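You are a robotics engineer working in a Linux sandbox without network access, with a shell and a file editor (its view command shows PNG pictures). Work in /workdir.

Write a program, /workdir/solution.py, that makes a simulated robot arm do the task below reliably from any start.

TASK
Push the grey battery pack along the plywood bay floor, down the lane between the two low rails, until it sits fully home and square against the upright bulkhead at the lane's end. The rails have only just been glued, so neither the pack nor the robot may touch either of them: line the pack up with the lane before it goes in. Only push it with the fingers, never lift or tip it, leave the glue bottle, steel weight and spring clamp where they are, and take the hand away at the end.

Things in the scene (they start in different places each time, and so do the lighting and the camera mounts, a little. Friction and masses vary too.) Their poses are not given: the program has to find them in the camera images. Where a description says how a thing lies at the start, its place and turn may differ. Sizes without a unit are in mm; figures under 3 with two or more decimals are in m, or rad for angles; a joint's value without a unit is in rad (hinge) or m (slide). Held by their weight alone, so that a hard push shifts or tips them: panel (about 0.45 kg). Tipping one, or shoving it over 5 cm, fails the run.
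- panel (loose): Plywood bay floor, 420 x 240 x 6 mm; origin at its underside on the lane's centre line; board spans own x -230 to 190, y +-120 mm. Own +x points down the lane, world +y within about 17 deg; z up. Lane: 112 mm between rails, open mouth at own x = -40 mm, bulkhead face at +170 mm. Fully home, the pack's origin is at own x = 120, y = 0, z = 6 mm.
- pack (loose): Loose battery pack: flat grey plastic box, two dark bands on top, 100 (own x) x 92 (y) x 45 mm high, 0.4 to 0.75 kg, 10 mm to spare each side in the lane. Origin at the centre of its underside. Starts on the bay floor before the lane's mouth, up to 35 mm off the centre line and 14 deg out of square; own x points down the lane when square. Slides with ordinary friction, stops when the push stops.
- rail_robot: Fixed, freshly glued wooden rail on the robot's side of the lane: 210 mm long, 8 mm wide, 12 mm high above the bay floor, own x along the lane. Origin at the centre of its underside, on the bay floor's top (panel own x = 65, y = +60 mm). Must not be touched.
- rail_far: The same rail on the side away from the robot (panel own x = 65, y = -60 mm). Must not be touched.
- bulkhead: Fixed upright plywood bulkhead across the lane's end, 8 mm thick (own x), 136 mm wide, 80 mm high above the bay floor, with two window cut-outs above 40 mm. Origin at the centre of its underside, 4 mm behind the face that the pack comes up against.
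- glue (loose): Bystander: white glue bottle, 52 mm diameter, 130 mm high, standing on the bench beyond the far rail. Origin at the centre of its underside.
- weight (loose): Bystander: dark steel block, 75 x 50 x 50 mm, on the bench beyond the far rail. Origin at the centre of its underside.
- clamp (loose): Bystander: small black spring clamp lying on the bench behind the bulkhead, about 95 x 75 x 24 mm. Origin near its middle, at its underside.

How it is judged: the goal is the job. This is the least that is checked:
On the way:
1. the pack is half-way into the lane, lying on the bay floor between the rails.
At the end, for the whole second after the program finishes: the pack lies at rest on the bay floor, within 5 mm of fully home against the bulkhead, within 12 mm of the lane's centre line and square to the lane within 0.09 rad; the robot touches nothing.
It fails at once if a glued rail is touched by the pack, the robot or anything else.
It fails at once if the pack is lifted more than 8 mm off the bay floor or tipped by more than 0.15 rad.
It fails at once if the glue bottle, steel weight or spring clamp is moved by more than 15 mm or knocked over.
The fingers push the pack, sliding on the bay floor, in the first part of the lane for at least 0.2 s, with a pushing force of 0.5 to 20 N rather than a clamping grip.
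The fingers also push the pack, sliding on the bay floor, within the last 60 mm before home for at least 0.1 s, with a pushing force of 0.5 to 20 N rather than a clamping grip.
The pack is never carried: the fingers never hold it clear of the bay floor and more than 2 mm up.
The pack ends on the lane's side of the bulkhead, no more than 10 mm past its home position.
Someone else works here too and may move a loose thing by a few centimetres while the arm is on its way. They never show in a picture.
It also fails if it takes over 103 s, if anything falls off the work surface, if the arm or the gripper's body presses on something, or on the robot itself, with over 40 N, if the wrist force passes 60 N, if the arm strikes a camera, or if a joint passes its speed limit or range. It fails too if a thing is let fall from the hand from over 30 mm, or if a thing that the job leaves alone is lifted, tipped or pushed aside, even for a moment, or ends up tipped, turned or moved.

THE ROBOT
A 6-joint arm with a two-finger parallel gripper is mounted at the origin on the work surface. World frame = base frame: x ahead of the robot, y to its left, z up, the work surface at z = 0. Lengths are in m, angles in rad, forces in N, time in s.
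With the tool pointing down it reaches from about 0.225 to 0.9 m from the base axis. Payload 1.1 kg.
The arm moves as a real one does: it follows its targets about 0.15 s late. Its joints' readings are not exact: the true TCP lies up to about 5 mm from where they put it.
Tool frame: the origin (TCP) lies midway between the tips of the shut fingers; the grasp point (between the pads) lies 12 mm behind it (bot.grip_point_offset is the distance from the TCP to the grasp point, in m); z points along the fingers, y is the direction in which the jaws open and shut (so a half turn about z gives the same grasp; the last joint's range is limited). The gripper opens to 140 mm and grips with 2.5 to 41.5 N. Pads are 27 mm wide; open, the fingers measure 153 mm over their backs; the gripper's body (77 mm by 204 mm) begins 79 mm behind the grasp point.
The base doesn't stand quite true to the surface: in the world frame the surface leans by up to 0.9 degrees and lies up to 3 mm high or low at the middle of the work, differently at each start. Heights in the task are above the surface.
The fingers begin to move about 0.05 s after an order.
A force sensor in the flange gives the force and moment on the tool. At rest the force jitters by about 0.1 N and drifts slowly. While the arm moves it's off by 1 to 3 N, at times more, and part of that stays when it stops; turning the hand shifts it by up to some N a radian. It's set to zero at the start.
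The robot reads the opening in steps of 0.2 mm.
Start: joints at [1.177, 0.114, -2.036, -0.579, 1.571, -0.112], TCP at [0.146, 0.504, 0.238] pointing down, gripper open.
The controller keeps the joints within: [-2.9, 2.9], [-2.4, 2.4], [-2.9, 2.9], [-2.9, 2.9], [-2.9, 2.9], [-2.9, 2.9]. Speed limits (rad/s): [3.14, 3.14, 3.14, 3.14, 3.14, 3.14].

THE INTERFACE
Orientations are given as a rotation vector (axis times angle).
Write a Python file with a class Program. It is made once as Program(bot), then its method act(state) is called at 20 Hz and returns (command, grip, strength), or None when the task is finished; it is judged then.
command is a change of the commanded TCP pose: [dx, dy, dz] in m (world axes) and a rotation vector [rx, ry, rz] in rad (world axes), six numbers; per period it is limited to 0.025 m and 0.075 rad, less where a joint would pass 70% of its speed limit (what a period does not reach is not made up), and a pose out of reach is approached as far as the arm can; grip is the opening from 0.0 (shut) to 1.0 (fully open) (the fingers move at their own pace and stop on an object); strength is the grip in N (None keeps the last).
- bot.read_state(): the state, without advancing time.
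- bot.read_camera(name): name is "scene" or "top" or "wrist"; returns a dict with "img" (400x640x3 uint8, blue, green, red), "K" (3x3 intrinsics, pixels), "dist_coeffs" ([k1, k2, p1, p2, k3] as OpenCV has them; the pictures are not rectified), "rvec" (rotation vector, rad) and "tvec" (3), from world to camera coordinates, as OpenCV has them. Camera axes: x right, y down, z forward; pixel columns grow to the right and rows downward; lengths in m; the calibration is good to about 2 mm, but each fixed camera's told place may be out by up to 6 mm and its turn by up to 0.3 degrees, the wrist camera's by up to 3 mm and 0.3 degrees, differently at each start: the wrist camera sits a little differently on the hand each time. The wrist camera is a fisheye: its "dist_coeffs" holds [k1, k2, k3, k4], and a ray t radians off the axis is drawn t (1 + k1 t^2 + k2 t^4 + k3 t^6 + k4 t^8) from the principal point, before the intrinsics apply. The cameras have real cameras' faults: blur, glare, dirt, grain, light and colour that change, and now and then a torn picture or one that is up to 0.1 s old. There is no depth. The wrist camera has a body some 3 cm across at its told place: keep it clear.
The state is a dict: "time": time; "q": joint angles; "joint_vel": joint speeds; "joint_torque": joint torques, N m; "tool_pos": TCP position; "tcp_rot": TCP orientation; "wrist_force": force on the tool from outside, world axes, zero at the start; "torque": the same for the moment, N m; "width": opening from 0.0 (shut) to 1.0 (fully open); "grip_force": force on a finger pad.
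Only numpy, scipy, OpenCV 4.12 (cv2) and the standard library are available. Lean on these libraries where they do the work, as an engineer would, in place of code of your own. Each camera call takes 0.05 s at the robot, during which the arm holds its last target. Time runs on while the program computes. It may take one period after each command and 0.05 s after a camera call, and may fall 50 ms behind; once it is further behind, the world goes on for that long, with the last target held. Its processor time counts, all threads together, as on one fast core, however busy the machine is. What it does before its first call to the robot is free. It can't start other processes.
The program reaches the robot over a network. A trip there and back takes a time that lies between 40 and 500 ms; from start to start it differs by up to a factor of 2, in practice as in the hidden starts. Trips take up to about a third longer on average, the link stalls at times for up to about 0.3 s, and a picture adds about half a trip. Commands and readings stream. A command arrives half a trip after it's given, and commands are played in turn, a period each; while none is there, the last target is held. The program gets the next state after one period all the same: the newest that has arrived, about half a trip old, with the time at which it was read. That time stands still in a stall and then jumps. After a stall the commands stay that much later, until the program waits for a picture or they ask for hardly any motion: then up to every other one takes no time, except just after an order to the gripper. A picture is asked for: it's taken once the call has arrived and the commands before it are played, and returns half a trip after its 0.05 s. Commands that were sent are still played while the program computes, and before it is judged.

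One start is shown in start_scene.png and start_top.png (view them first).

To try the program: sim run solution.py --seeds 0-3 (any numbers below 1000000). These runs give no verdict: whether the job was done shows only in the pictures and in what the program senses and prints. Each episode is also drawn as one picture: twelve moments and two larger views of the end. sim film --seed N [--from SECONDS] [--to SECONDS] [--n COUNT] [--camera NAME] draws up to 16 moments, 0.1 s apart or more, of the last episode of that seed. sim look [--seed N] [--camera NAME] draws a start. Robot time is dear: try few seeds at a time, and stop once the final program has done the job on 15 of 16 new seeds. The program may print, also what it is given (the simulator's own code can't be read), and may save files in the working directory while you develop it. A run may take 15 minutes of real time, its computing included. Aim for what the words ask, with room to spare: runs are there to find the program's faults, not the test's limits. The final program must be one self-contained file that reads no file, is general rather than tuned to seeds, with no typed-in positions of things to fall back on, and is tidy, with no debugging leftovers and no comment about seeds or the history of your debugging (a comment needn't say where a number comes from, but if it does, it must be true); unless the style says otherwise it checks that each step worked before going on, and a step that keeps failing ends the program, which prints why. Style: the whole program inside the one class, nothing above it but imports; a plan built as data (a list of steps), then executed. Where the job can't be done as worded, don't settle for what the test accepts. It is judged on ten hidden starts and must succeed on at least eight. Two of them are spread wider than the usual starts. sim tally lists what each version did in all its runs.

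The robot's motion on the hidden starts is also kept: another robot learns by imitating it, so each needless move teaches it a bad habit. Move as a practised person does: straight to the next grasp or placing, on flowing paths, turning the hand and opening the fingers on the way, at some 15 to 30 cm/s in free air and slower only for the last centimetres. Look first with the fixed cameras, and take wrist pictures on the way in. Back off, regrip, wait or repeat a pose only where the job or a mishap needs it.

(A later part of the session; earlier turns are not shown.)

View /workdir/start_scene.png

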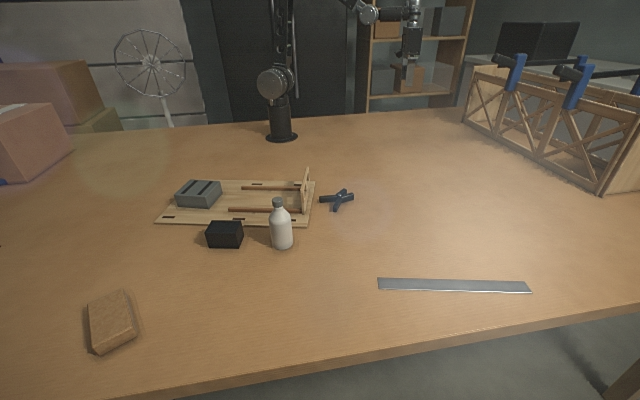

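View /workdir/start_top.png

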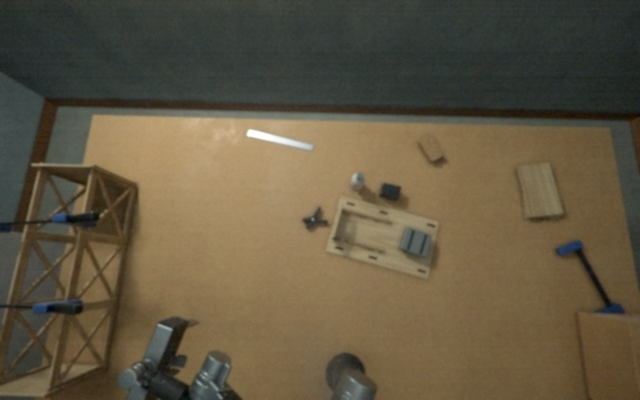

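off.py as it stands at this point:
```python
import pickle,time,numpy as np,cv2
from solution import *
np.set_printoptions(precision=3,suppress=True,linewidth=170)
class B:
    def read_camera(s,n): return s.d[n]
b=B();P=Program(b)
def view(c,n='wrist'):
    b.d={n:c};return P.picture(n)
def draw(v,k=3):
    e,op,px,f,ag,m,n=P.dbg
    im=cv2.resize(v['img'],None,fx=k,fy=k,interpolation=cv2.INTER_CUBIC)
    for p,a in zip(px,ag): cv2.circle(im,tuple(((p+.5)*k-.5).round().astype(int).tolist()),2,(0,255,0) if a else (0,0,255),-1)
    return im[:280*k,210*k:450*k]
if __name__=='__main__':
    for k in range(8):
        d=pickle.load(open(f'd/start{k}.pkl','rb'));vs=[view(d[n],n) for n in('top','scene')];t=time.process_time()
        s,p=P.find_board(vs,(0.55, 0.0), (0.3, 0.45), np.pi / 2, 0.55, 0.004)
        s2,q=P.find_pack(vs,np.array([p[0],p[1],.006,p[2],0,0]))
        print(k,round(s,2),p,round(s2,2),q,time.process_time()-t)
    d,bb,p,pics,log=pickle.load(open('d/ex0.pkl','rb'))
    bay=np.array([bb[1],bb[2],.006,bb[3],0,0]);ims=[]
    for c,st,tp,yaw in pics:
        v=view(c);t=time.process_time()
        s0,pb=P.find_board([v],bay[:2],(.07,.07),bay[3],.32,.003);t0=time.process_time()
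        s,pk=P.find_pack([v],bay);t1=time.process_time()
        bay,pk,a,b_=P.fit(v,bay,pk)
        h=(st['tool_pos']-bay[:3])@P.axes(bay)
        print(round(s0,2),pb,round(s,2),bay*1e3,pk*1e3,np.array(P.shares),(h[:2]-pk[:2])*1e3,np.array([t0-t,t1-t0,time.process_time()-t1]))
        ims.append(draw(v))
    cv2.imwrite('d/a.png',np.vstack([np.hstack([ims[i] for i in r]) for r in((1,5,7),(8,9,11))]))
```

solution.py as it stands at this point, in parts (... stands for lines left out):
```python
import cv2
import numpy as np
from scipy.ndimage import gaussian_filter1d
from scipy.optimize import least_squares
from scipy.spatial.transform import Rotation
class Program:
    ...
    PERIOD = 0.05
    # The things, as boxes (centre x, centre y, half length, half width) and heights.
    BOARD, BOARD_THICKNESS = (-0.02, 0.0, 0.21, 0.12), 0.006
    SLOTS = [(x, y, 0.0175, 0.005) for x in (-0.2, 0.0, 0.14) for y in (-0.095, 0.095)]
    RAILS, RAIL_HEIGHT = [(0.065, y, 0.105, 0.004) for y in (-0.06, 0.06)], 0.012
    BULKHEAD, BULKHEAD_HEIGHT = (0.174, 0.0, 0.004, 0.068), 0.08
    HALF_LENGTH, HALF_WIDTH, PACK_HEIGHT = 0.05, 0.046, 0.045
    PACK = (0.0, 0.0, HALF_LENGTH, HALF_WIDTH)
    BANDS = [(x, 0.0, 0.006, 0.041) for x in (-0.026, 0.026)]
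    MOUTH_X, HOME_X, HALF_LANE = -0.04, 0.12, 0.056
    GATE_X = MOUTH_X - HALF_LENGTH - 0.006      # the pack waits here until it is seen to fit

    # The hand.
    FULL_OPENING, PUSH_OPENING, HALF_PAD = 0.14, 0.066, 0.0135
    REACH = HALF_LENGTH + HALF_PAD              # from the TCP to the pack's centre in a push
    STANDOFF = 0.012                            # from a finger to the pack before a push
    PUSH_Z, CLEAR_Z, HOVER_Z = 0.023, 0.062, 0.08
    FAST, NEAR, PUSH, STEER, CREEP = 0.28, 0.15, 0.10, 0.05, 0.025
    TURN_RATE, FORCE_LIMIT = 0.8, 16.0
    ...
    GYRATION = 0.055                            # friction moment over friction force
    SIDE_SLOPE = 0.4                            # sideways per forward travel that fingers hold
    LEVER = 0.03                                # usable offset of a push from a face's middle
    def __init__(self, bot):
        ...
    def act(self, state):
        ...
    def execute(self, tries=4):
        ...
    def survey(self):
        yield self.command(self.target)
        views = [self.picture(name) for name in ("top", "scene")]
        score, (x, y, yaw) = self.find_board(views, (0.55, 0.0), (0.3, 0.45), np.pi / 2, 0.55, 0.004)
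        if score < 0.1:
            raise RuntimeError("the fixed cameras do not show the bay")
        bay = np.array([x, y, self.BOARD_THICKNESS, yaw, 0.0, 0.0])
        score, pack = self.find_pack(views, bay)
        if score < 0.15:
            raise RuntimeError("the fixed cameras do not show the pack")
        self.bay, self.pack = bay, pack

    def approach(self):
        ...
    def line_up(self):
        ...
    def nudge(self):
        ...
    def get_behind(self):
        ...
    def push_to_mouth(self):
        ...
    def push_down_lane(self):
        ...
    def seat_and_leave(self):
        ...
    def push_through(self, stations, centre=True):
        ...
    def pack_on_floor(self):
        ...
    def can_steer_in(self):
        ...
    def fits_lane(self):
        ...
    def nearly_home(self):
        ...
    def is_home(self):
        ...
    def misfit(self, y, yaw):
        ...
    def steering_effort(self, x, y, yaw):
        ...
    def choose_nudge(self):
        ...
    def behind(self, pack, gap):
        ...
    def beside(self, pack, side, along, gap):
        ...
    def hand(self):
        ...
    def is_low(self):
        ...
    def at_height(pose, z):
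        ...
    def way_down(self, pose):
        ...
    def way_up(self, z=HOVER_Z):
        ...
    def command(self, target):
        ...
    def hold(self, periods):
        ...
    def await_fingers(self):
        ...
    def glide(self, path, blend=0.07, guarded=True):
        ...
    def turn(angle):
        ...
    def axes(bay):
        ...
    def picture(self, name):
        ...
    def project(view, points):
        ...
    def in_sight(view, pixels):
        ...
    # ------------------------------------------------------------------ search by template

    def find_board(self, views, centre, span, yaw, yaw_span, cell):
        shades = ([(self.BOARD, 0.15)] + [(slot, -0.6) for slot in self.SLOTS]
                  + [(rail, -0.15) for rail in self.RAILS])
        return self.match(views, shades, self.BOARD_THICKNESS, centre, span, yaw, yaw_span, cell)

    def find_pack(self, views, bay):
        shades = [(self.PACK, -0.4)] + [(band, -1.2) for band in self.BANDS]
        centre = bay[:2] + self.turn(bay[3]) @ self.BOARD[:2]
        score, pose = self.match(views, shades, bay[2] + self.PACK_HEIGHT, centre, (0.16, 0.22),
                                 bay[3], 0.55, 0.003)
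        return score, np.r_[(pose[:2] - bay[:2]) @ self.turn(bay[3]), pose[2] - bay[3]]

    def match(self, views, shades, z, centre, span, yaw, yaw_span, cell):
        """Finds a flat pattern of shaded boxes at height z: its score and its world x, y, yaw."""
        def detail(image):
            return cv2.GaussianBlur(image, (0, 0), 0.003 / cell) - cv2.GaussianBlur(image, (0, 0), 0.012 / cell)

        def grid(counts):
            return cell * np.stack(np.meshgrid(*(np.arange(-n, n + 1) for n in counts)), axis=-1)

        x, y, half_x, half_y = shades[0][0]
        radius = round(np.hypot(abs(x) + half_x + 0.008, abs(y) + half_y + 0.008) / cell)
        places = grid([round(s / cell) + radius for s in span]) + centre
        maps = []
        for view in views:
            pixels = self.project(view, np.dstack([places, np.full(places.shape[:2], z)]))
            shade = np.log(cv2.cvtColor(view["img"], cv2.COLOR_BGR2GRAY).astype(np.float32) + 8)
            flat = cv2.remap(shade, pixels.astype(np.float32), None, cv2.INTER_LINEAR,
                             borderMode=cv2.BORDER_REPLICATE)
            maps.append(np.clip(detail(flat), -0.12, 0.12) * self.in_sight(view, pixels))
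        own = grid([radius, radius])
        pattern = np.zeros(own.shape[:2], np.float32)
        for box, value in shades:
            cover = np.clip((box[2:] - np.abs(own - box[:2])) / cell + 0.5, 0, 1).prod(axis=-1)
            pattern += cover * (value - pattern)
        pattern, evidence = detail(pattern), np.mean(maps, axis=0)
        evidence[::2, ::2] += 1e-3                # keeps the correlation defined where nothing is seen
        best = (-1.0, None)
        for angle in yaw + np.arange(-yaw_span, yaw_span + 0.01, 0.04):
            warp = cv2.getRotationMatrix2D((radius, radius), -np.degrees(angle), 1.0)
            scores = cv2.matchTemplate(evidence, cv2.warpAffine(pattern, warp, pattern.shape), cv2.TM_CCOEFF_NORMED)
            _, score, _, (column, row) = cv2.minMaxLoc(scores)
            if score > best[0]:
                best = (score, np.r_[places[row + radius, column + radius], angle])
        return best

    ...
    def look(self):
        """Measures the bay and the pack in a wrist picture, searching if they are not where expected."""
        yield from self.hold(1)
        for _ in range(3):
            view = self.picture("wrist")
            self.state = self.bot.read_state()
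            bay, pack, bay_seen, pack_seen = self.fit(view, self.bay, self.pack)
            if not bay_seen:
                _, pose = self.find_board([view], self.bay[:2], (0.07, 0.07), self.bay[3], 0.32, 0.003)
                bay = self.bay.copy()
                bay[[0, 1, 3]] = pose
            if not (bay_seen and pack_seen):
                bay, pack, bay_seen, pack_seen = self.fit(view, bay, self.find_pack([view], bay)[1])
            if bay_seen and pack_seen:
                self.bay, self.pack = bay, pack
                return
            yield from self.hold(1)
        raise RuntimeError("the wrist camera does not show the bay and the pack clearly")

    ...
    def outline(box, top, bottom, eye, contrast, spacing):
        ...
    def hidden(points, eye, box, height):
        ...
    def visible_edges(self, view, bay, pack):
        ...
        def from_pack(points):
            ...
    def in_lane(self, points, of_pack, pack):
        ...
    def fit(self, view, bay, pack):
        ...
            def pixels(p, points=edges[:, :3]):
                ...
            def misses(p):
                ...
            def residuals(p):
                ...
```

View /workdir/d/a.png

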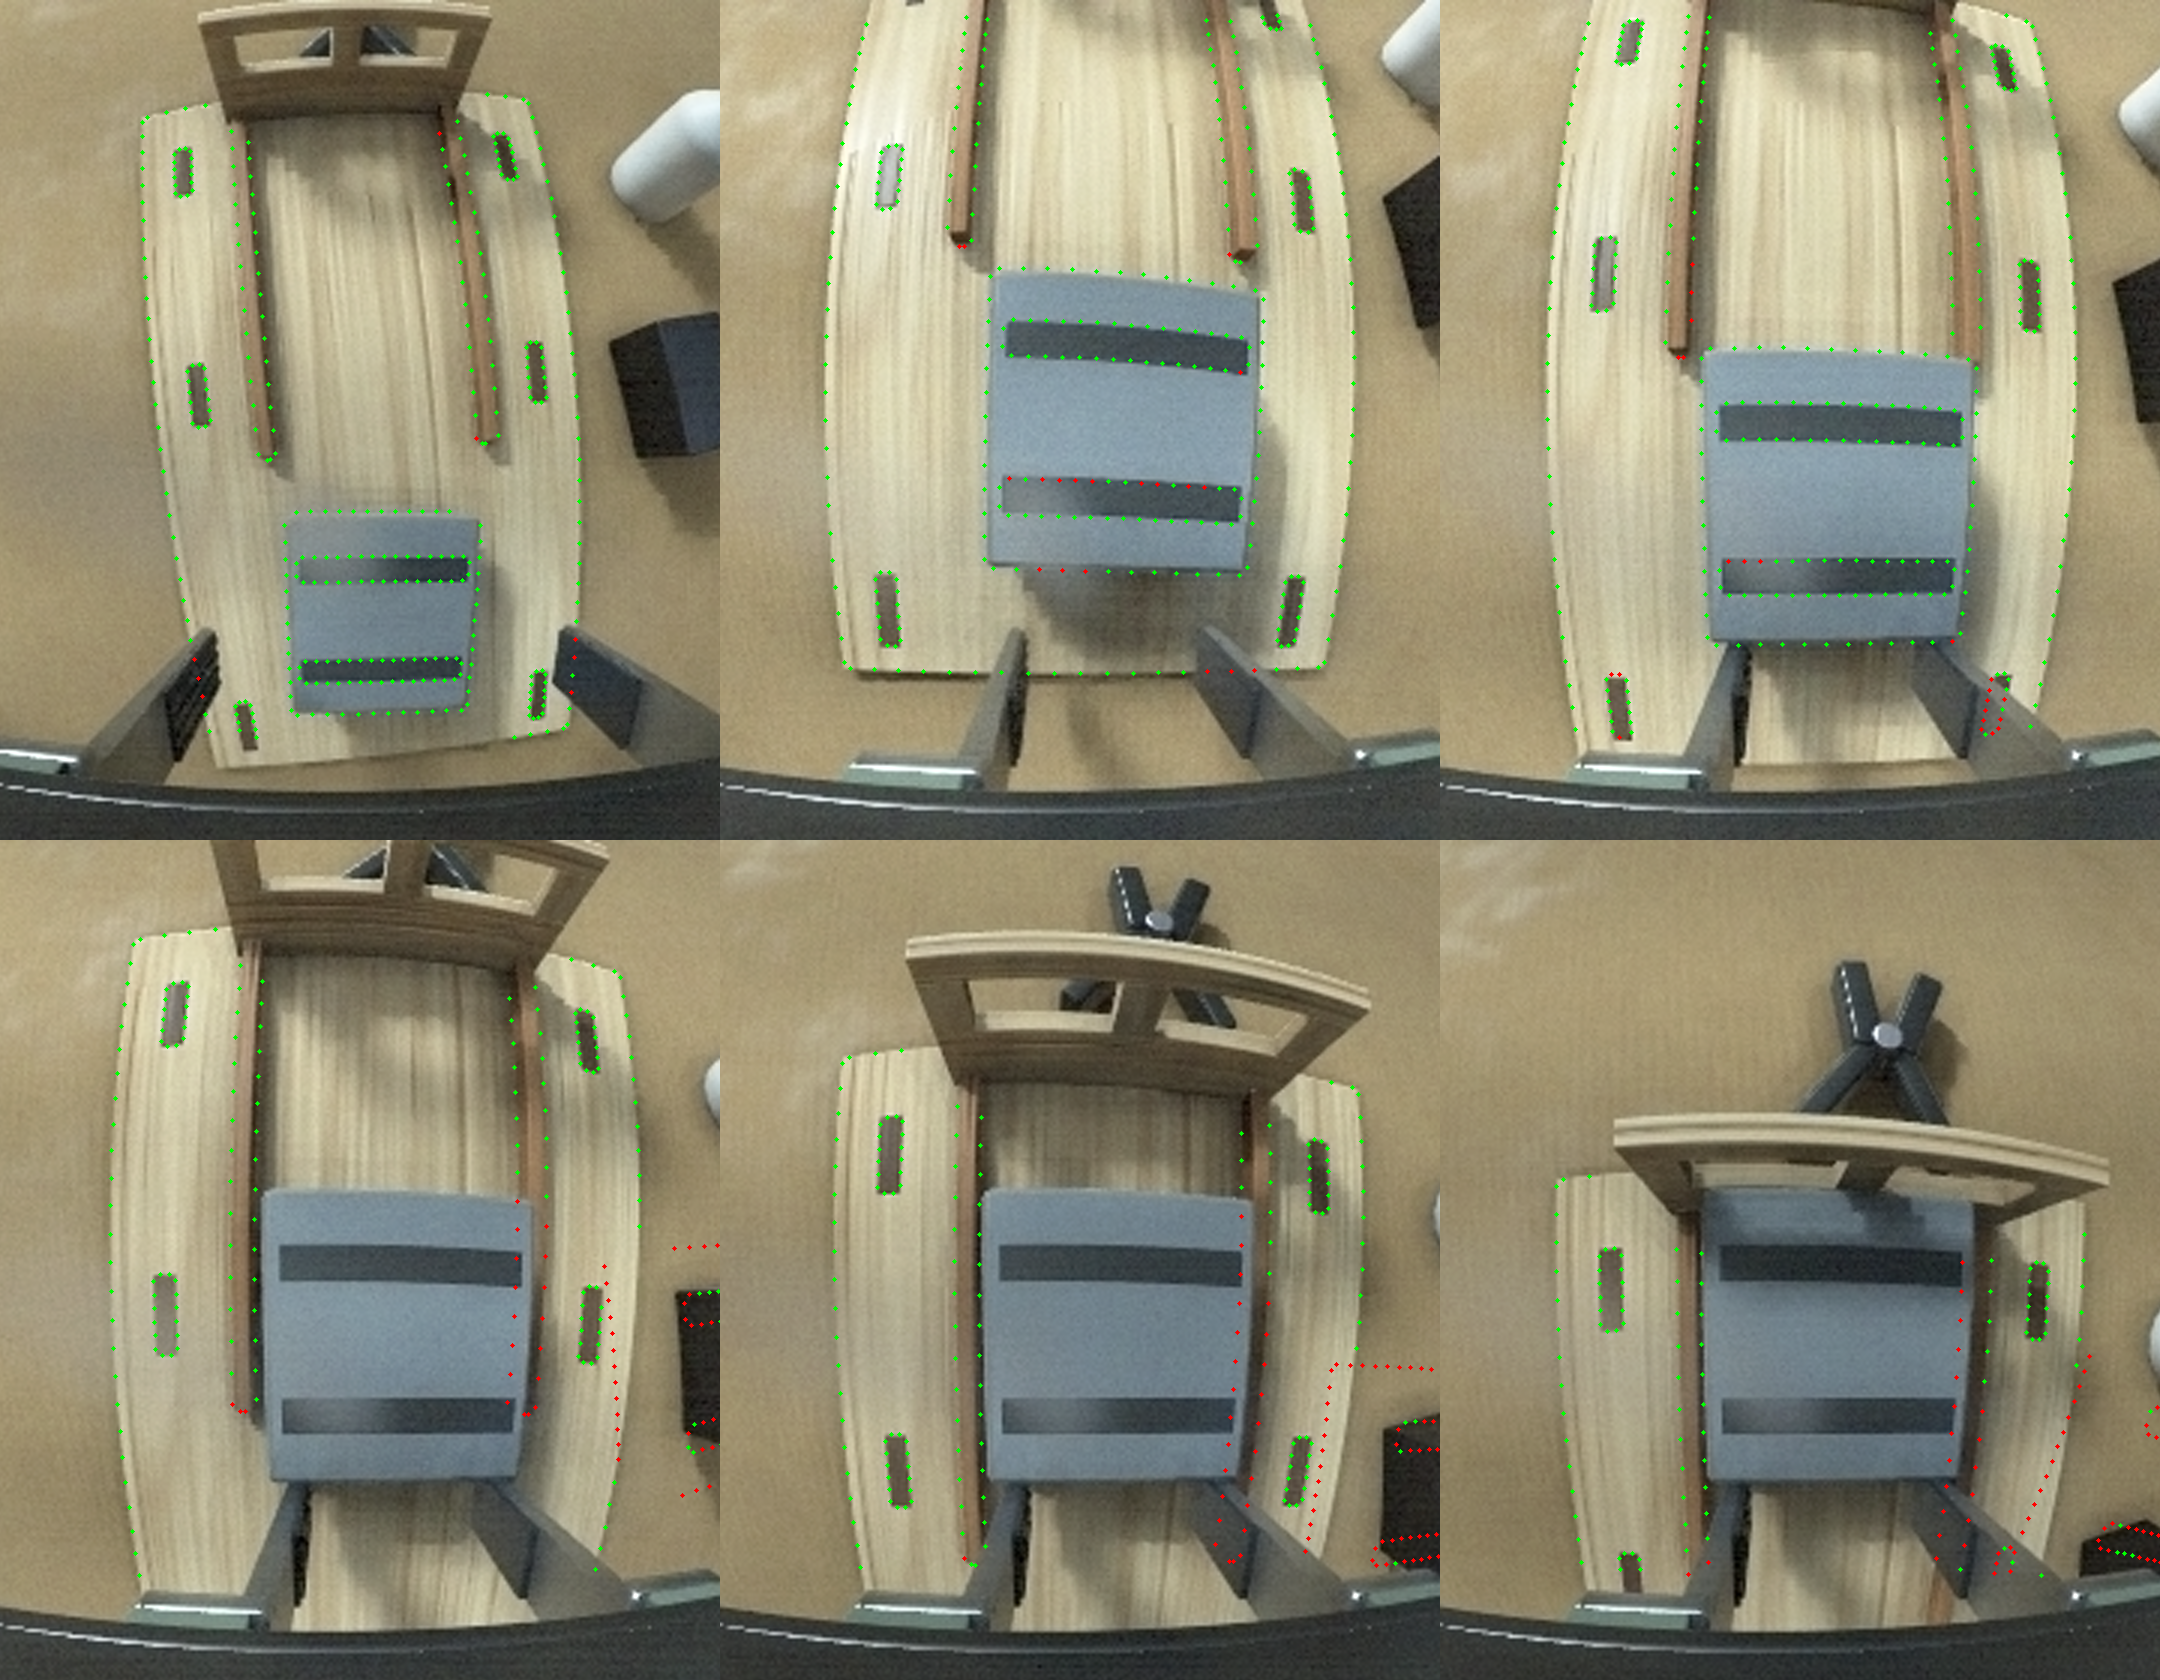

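```bash
cd /workdir; python3 - <<'E'
s=open('solution.py').read()
s=s.replace('''    def find_pack(self, views, bay):''','''    def find_pack(self, views, bay, near):''')
s=s.replace('''        centre = bay[:2] + self.turn(bay[3]) @ self.BOARD[:2]
        score, pose = self.match(views, shades, bay[2] + self.PACK_HEIGHT, centre, (0.16, 0.22),
                                 bay[3], 0.55, 0.003)''','''        centre = bay[:2] + self.turn(bay[3]) @ near
        score, pose = self.match(views, shades, bay[2] + self.PACK_HEIGHT, centre, (0.075, 0.075),
                                 bay[3], 0.6, 0.002)''')
s=s.replace("score, pack = self.find_pack(views, bay)","before_mouth = ((self.BOARD[0] - self.BOARD[2] + self.MOUTH_X) / 2, 0.0)\n        score, pack = self.find_pack(views, bay, before_mouth)")
s=s.replace('''                bay, pack, bay_seen, pack_seen = self.fit(view, bay, self.find_pack([view], bay)[1])''','''                _, pack = self.find_pack([view], bay, self.pack[:2])
                bay, pack, bay_seen, pack_seen = self.fit(view, bay, pack)''')
open('solution.py','w').write(s)
s=open('off.py').read()
s=s.replace("p[2],0,0]))","p[2],0,0]),(-.135,0))").replace("s,pk=P.find_pack([v],bay)","s,pk=P.find_pack([v],bay,((st['tool_pos']-bay[:3])@P.axes(bay))[:2]*[1,0]+[.04,0])")
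s=s.replace("        ims.append(draw(v))","""        ims.append(draw(v))
        e,op,px,f,ag,m,n=P.dbg
        q=P.project(v,bay[:3]+P.in_lane(e[:,:3]+1e-3*e[:,3:6],op,pk)@P.axes(bay).T); sc=((q-px)*n).sum(1)
        for ee,o,mm,k in zip(e,op,m,sc):
            ax=0 if ee[3] else 1
            if abs(mm)<2: acc.setdefault((int(o),ax,round(ee[ax]*1e3,1)),[]).append(-mm/k*ee[3+ax])""").replace("ims=[]","ims=[];acc={}")
s+="    for k in sorted(acc): print(k,len(acc[k]),round(np.median(acc[k]),2))\n"
open('off.py','w').write(s)
E
python3 off.py
```

```text
0 0.22 [0.61  0.02  1.261] 0.6 [-0.13   0.031  0.16 ] 0.11337605100000003
1 0.37 [0.55  0.176 1.861] 0.44 [-0.147 -0.011 -0.12 ] 0.10640859100000011
2 0.33 [ 0.49  -0.06   1.621] 0.58 [-0.143  0.    -0.12 ] 0.10828248800000018
3 0.35 [ 0.61  -0.076  1.301] 0.57 [-0.136 -0.004 -0.16 ] 0.1071602009999999
4 0.43 [0.642 0.06  1.341] 0.66 [-0.133  0.019 -0.2  ] 0.10436622299999998
5 0.42 [ 0.478 -0.008  1.501] 0.68 [-0.124  0.011 -0.08 ] 0.10944778300000002
6 0.42 [ 0.586 -0.056  1.421] 0.74 [-0.143  0.029  0.16 ] 0.1092130950000001
7 0.38 [0.498 0.    1.461] 0.67 [-0.148 -0.009 -0.24 ] 0.108379271
0.33 [ 0.481 -0.002  1.518] 0.53 [ 478.74    -3.499    8.517 1506.224  -12.102   19.903] [-123.213    8.145  -85.934] [0.931 0.889 0.971 1.   ] [ -3.633 105.936] [0.047 0.038 0.032]
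0.33 [ 0.479 -0.003  1.506] 0.56 [ 478.882   -5.135   10.122 1505.579  -10.744   18.615] [-123.458    9.264  -84.821] [0.96  0.973 1.    1.   ] [-2.394  3.092] [0.044 0.036 0.031]
0.29 [0.482 0.001 1.506] 0.58 [ 479.155   -4.885   10.386 1505.862   -9.143   17.035] [-124.388    9.089  -83.126] [0.938 0.966 1.    0.807] [-2.208  1.896] [0.046 0.036 0.029]
0.3 [ 0.479 -0.002  1.506] 0.49 [ 479.302   -5.155   10.626 1505.641   -9.425   21.69 ] [-123.62    -2.151  -21.985] [0.953 0.964 0.885 0.86 ] [ -2.084 -21.522] [0.044 0.035 0.029]
0.3 [ 0.479 -0.005  1.506] 0.5 [ 478.657   -4.246   10.807 1505.861   -7.023   18.138] [-122.508   -2.985  -17.227] [0.969 0.833 1.    0.94 ] [-89.135   1.032] [0.044 0.036 0.031]
0.33 [ 0.479 -0.004  1.506] 0.5 [ 478.683   -4.207   10.793 1505.658   -6.583   18.317] [-122.567   -2.932  -16.796] [0.994 0.905 1.    0.964] [-89.472   1.051] [0.046 0.037 0.032]
0.36 [ 0.479 -0.004  1.506] 0.48 [ 478.916   -4.51    10.762 1506.222   -7.313   19.768] [-119.027   -1.197   13.327] [0.979 0.783 1.    0.964] [-63.146   0.109] [0.046 0.038 0.032]
0.35 [ 0.479 -0.002  1.506] 0.45 [ 478.845   -4.468   10.373 1504.587   -8.825   16.734] [-98.604  -1.335  14.481] [0.944 0.75  1.    0.857] [-63.215  -0.015] [0.044 0.036 0.03 ]
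0.26 [ 0.482 -0.001  1.505] 0.41 [ 479.6     -5.277    9.964 1505.743   -9.079   18.961] [-9.271 -8.825  8.028] [0.993 0.96  0.059 0.869] [-63.304   9.727] [0.044 0.035 0.026]
0.24 [ 0.483 -0.005  1.506] 0.36 [ 479.977   -5.782    9.953 1504.957   -4.669   14.478] [60.9    3.89  10.668] [0.862 0.92  0.853 0.917] [-63.149  -1.438] [0.043 0.038 0.034]
0.2 [ 0.483 -0.003  1.505] 0.29 [ 479.846   -5.89     9.418 1503.343   -3.12     9.442] [100.996   3.559  11.841] [0.776 0.778 0.882 0.917] [-63.079  -1.09 ] [0.045 0.037 0.034]
0.2 [0.483 0.    1.503] 0.35 [ 480.298   -2.813    8.847 1505.231   -4.64     4.618] [122.77    3.407  10.064] [0.758 0.214 0.875 0.917] [-63.084  -0.67 ] [0.045 0.036 0.029]
(0, 0, np.float64(-230.0)) 77 0.01
(0, 0, np.float64(-217.5)) 20 -0.81
(0, 0, np.float64(-182.5)) 27 -0.63
(0, 0, np.float64(-40.0)) 34 1.42
(0, 0, np.float64(-17.5)) 41 0.08
(0, 0, np.float64(17.5)) 48 0.33
(0, 0, np.float64(122.5)) 44 0.02
(0, 0, np.float64(157.5)) 38 -0.03
(0, 0, np.float64(190.0)) 47 0.15
(0, 1, np.float64(-120.0)) 322 0.01
(0, 1, np.float64(-100.0)) 168 -0.75
(0, 1, np.float64(-90.0)) 154 -0.51
(0, 1, np.float64(-64.0)) 160 -0.03
(0, 1, np.float64(-56.0)) 134 -0.77
(0, 1, np.float64(56.0)) 145 0.41
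(0, 1, np.float64(64.0)) 170 -0.01
(0, 1, np.float64(90.0)) 160 0.01
(0, 1, np.float64(100.0)) 160 0.06
(0, 1, np.float64(120.0)) 317 0.36
(1, 0, np.float64(-50.0)) 118 0.76
(1, 0, np.float64(-32.0)) 150 0.52
(1, 0, np.float64(-20.0)) 180 1.0
(1, 0, np.float64(20.0)) 179 -0.53
(1, 0, np.float64(32.0)) 180 -0.54
(1, 0, np.float64(50.0)) 132 -0.32
(1, 1, np.float64(-46.0)) 149 0.53
(1, 1, np.float64(-41.0)) 47 0.24
(1, 1, np.float64(41.0)) 42 -0.79
(1, 1, np.float64(46.0)) 144 -0.26
```

```bash
cd /workdir; python3 - <<'E'
s=open('solution.py').read()
s=s.replace("BANDS = [(x, 0.0, 0.006, 0.041) for x in (-0.026, 0.026)]","BANDS = [(x, 0.0, 0.006, 0.0405) for x in (-0.0255, 0.0255)]")
s=s.replace('''([(self.BOARD, 0.15)] + [(slot, -0.6) for slot in self.SLOTS]
                  + [(rail, -0.15) for rail in self.RAILS])''','''([(self.BOARD, (0.15, 0.05))] + [(slot, (-0.6, 0.05)) for slot in self.SLOTS]
                  + [(rail, (-0.15, -0.1)) for rail in self.RAILS])''')
s=s.replace("[(self.PACK, -0.4)] + [(band, -1.2) for band in self.BANDS]","[(self.PACK, (-0.3, 0.6))] + [(band, (-1.0, 0.5)) for band in self.BANDS]")
s=s.replace('''"""Finds a flat pattern of shaded boxes at height z: its score and its world x, y, yaw."""''','''"""Finds a flat pattern of (box, (lightness, blueness)) at height z: score, world x, y, yaw."""''')
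s=s.replace('''            shade = np.log(cv2.cvtColor(view["img"], cv2.COLOR_BGR2GRAY).astype(np.float32) + 8)
            flat = cv2.remap(shade, pixels.astype(np.float32), None, cv2.INTER_LINEAR,
                             borderMode=cv2.BORDER_REPLICATE)
            maps.append(np.clip(detail(flat), -0.12, 0.12) * self.in_sight(view, pixels))''','''            flat = cv2.remap(view["img"], pixels.astype(np.float32), None, cv2.INTER_LINEAR,
                             borderMode=cv2.BORDER_REPLICATE)
            shade = np.log(flat.astype(np.float32) + 8) @ np.float32([[0.2, 1], [0.5, 0], [0.3, -1]])
            maps.append(np.clip(detail(shade), -0.12, 0.12) * self.in_sight(view, pixels)[..., None])''')
s=s.replace("pattern = np.zeros(own.shape[:2], np.float32)","pattern = np.zeros(own.shape, np.float32)")
s=s.replace("pattern += cover * (value - pattern)","pattern += cover[..., None] * (value - pattern)")
s=s.replace("            scores = cv2.matchTemplate(evidence, cv2.warpAffine(pattern, warp, pattern.shape), cv2.TM_CCOEFF_NORMED)","            turned = cv2.warpAffine(pattern, warp, pattern.shape[:2])\n            scores = cv2.matchTemplate(evidence, turned, cv2.TM_CCOEFF_NORMED)")
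open('solution.py','w').write(s)
E
sed -i 's/(8,9,11)/(9,10,11)/' off.py; python3 off.py
```

View /workdir/d/a.png

```text
0 0.19 [0.59  0.028 1.341] 0.62 [-0.131  0.026  0.08 ] 0.250614609
1 0.36 [0.55  0.176 1.861] 0.47 [-0.148 -0.009 -0.08 ] 0.24602906599999996
2 0.33 [ 0.49  -0.06   1.621] 0.56 [-0.143 -0.004 -0.12 ] 0.247280465
3 0.32 [ 0.61  -0.076  1.301] 0.63 [-0.137 -0.009 -0.16 ] 0.24327732400000013
4 0.39 [0.642 0.06  1.341] 0.7 [-0.134  0.015 -0.24 ] 0.2463880839999999
5 0.39 [ 0.478 -0.008  1.501] 0.73 [-0.124  0.009 -0.08 ] 0.24320405300000036
6 0.39 [ 0.586 -0.056  1.421] 0.75 [-0.141  0.027  0.16 ] 0.242849922
7 0.36 [0.498 0.    1.461] 0.66 [-0.148 -0.009 -0.24 ] 0.2391783919999999
0.33 [ 0.481 -0.002  1.518] 0.59 [ 478.712   -3.316    8.676 1505.902  -10.098   19.822] [-123.386    8.386  -85.774] [0.931 0.889 0.941 1.   ] [ -4.024 105.592] [0.072 0.067 0.031]
0.31 [ 0.479 -0.003  1.506] 0.67 [ 478.953   -5.079   10.321 1505.645   -8.85    20.731] [-123.39     9.446  -85.306] [0.96  0.973 1.    0.988] [-2.679  3.149] [0.074 0.064 0.031]
0.29 [0.482 0.001 1.506] 0.62 [ 479.215   -4.896   10.581 1505.883   -7.628   18.696] [-123.925    9.136  -83.487] [0.944 0.931 1.    0.947] [-2.702  1.945] [0.072 0.063 0.026]
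0.3 [ 0.479 -0.002  1.506] 0.52 [ 479.349   -5.113   10.758 1505.661   -8.04    22.191] [-123.24    -2.242  -21.393] [0.948 1.    0.889 0.965] [ -2.542 -21.38 ] [0.073 0.062 0.026]
0.3 [ 0.479 -0.005  1.506] 0.62 [ 478.696   -4.125   10.881 1505.773   -5.895   18.446] [-122.69    -2.993  -17.293] [0.975 0.833 1.    0.964] [-89.102   1.054] [0.072 0.061 0.025]
0.31 [ 0.479 -0.004  1.506] 0.62 [ 478.742   -4.197   10.928 1505.782   -5.886   19.245] [-122.596   -2.89   -19.309] [0.994 0.905 0.971 0.964] [-89.473   1.11 ] [0.065 0.058 0.024]
0.34 [ 0.479 -0.004  1.506] 0.59 [ 478.937   -4.376   10.873 1506.145   -6.145   20.188] [-119.122   -1.246   12.076] [0.968 0.783 1.    0.964] [-63.214   0.16 ] [0.069 0.062 0.028]
0.34 [ 0.479 -0.001  1.506] 0.57 [ 478.899   -4.469   10.605 1504.902   -6.742   17.305] [-98.603  -1.224  14.072] [0.954 0.885 1.    0.988] [-63.269  -0.018] [0.071 0.062 0.028]
0.25 [ 0.482 -0.001  1.505] 0.51 [ 479.666   -5.215   10.292 1506.073   -6.704   19.508] [-9.487  1.861 14.523] [0.986 0.96  0.853 0.976] [-63.211  -0.871] [0.073 0.063 0.028]
0.22 [ 0.48  -0.008  1.506] 0.47 [ 480.117   -5.774   10.187 1505.316   -3.414   16.745] [60.903  3.569 11.811] [0.885 0.92  0.882 0.94 ] [-63.197  -0.931] [0.07  0.063 0.027]
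0.18 [ 0.48  -0.003  1.505] 0.42 [ 480.236   -5.91     9.998 1504.321   -1.395   14.666] [101.003   3.676  12.099] [0.776 0.889 1.    0.964] [-63.13   -0.743] [0.071 0.063 0.024]
0.18 [0.483 0.    1.504] 0.46 [ 481.311    0.223    9.819 1507.388   -2.512   15.941] [119.637   4.001  10.389] [0.823 0.929 0.938 0.972] [-63.091  -0.325] [0.071 0.064 0.026]
(0, 0, np.float64(-230.0)) 77 0.04
(0, 0, np.float64(-217.5)) 18 -0.79
(0, 0, np.float64(-182.5)) 26 -0.68
(0, 0, np.float64(-40.0)) 34 1.4
(0, 0, np.float64(-17.5)) 41 0.0
(0, 0, np.float64(17.5)) 48 -0.0
(0, 0, np.float64(122.5)) 44 -0.03
(0, 0, np.float64(157.5)) 38 -0.05
(0, 0, np.float64(190.0)) 47 0.33
(0, 1, np.float64(-120.0)) 323 0.03
(0, 1, np.float64(-100.0)) 170 -0.5
(0, 1, np.float64(-90.0)) 155 -0.45
(0, 1, np.float64(-64.0)) 164 -0.01
(0, 1, np.float64(-56.0)) 133 -0.73
(0, 1, np.float64(56.0)) 137 0.42
(0, 1, np.float64(64.0)) 170 0.01
(0, 1, np.float64(90.0)) 160 -0.0
(0, 1, np.float64(100.0)) 161 0.01
(0, 1, np.float64(120.0)) 317 0.03
(1, 0, np.float64(-50.0)) 119 0.84
(1, 0, np.float64(-31.5)) 150 0.02
(1, 0, np.float64(-19.5)) 180 0.51
(1, 0, np.float64(19.5)) 180 -0.24
(1, 0, np.float64(31.5)) 180 -0.25
(1, 0, np.float64(50.0)) 132 -0.47
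(1, 1, np.float64(-46.0)) 149 0.59
(1, 1, np.float64(-40.5)) 47 -0.02
(1, 1, np.float64(40.5)) 47 -0.27
(1, 1, np.float64(46.0)) 149 -0.23
```

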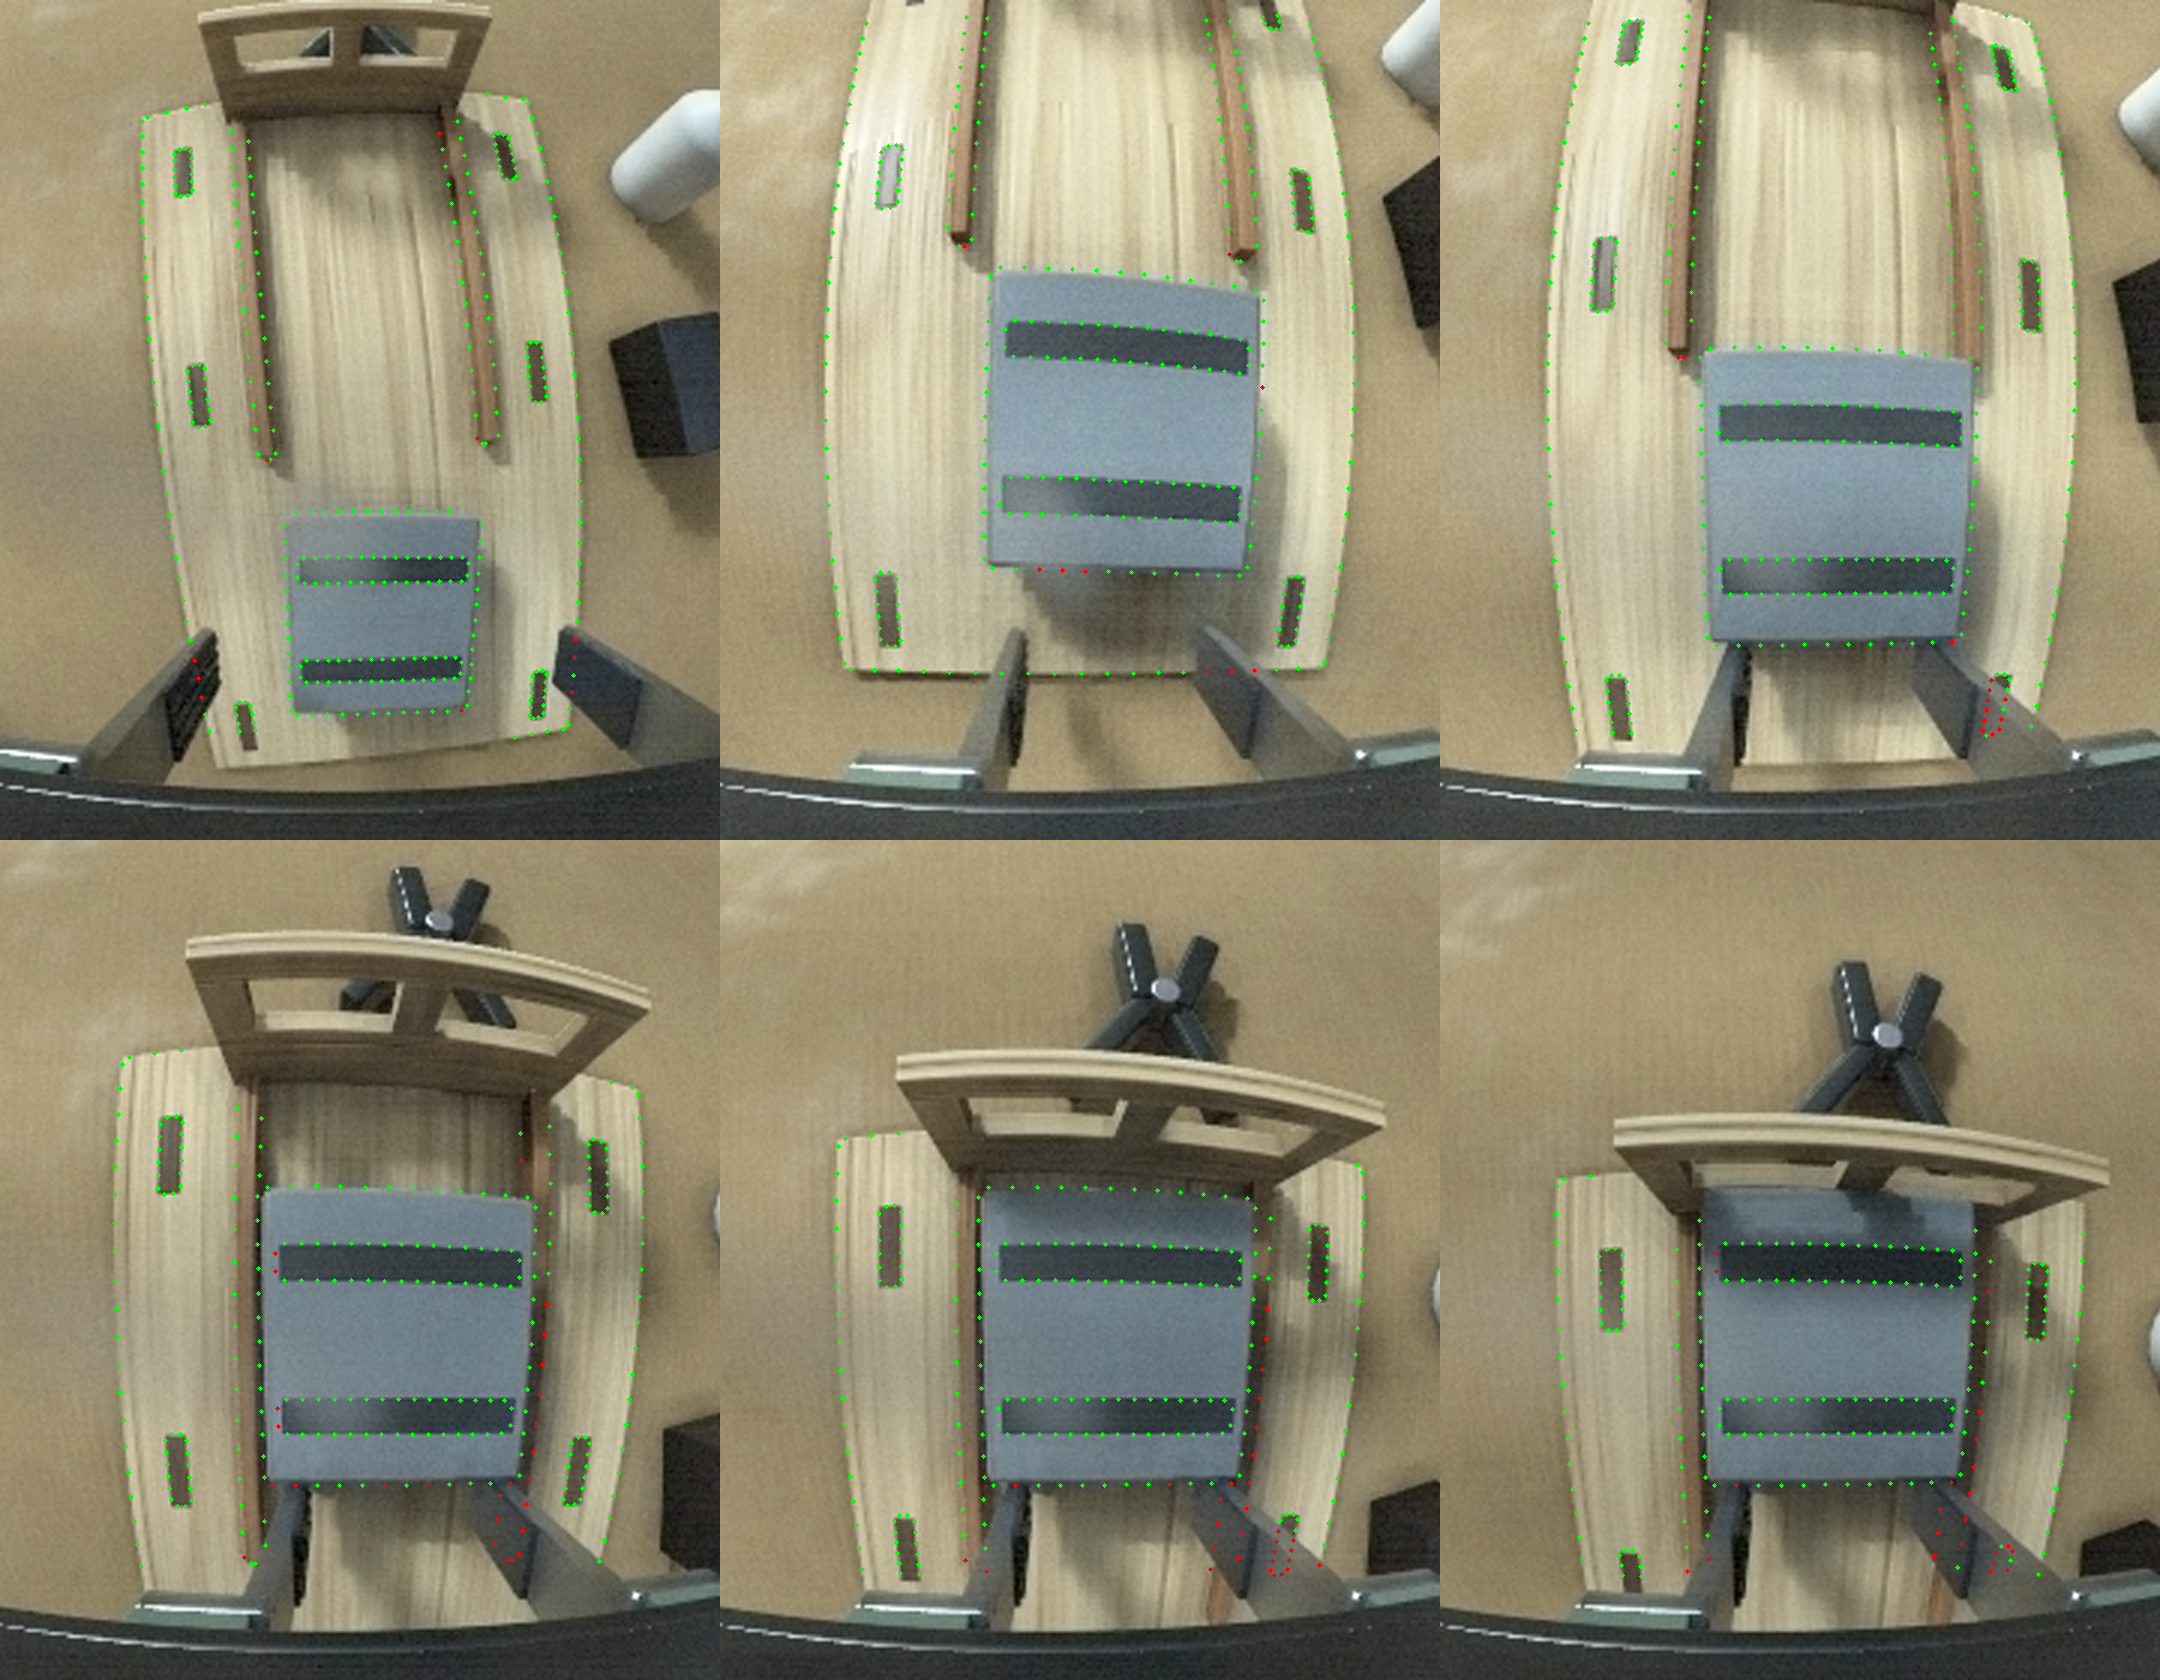

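```bash
cd /workdir; cat > c2.py <<'E'
from off import *
import glob,sys
orig=cv2.matchTemplate; S=[]
def mt(*a):
    r=orig(*a);S.append(r);return r
cv2.matchTemplate=mt
for k in range(8):
    d=pickle.load(open(f'd/start{k}.pkl','rb'))
    for ns in (['top'],['scene'],['top','scene']):
        S.clear();vs=[view(d[n],n) for n in ns]
        s,p=P.find_board(vs,(0.55, 0.0), (0.3, 0.45), np.pi / 2, 0.55, 0.004)
        M=np.max(S,0);j,i=np.unravel_index(M.argmax(),M.shape);M[max(j-6,0):j+7,max(i-6,0):i+7]=0
        print(k,len(ns),round(s,2),round(M.max(),2),p,end=' | ')
    print()
E
python3 c2.py
```

```text
0 1 0.44 0.25 [0.61  0.024 1.261] | 0 1 0.3 0.17 [0.586 0.024 1.301] | 0 2 0.19 0.16 [0.59  0.028 1.341] | 
1 1 0.43 0.21 [0.546 0.18  1.861] | 1 1 0.33 0.17 [0.558 0.168 1.861] | 1 2 0.36 0.21 [0.55  0.176 1.861] | 
2 1 0.48 0.21 [ 0.486 -0.064  1.621] | 2 1 0.23 0.15 [ 0.494 -0.06   1.621] | 2 2 0.33 0.18 [ 0.49  -0.06   1.621] | 
3 1 0.48 0.23 [ 0.614 -0.076  1.301] | 3 1 0.3 0.17 [ 0.602 -0.08   1.341] | 3 2 0.32 0.18 [ 0.61  -0.076  1.301] | 
4 1 0.42 0.22 [0.646 0.06  1.301] | 4 1 0.32 0.2 [0.638 0.06  1.341] | 4 2 0.39 0.2 [0.642 0.06  1.341] | 
5 1 0.45 0.21 [ 0.482 -0.008  1.501] | 5 1 0.26 0.14 [ 0.474 -0.008  1.501] | 5 2 0.39 0.18 [ 0.478 -0.008  1.501] | 
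6 1 0.44 0.22 [ 0.59  -0.06   1.421] | 6 1 0.32 0.17 [ 0.582 -0.056  1.421] | 6 2 0.39 0.2 [ 0.586 -0.056  1.421] | 
7 1 0.43 0.21 [0.498 0.    1.421] | 7 1 0.24 0.13 [0.498 0.    1.461] | 7 2 0.36 0.17 [0.498 0.    1.461] |
```

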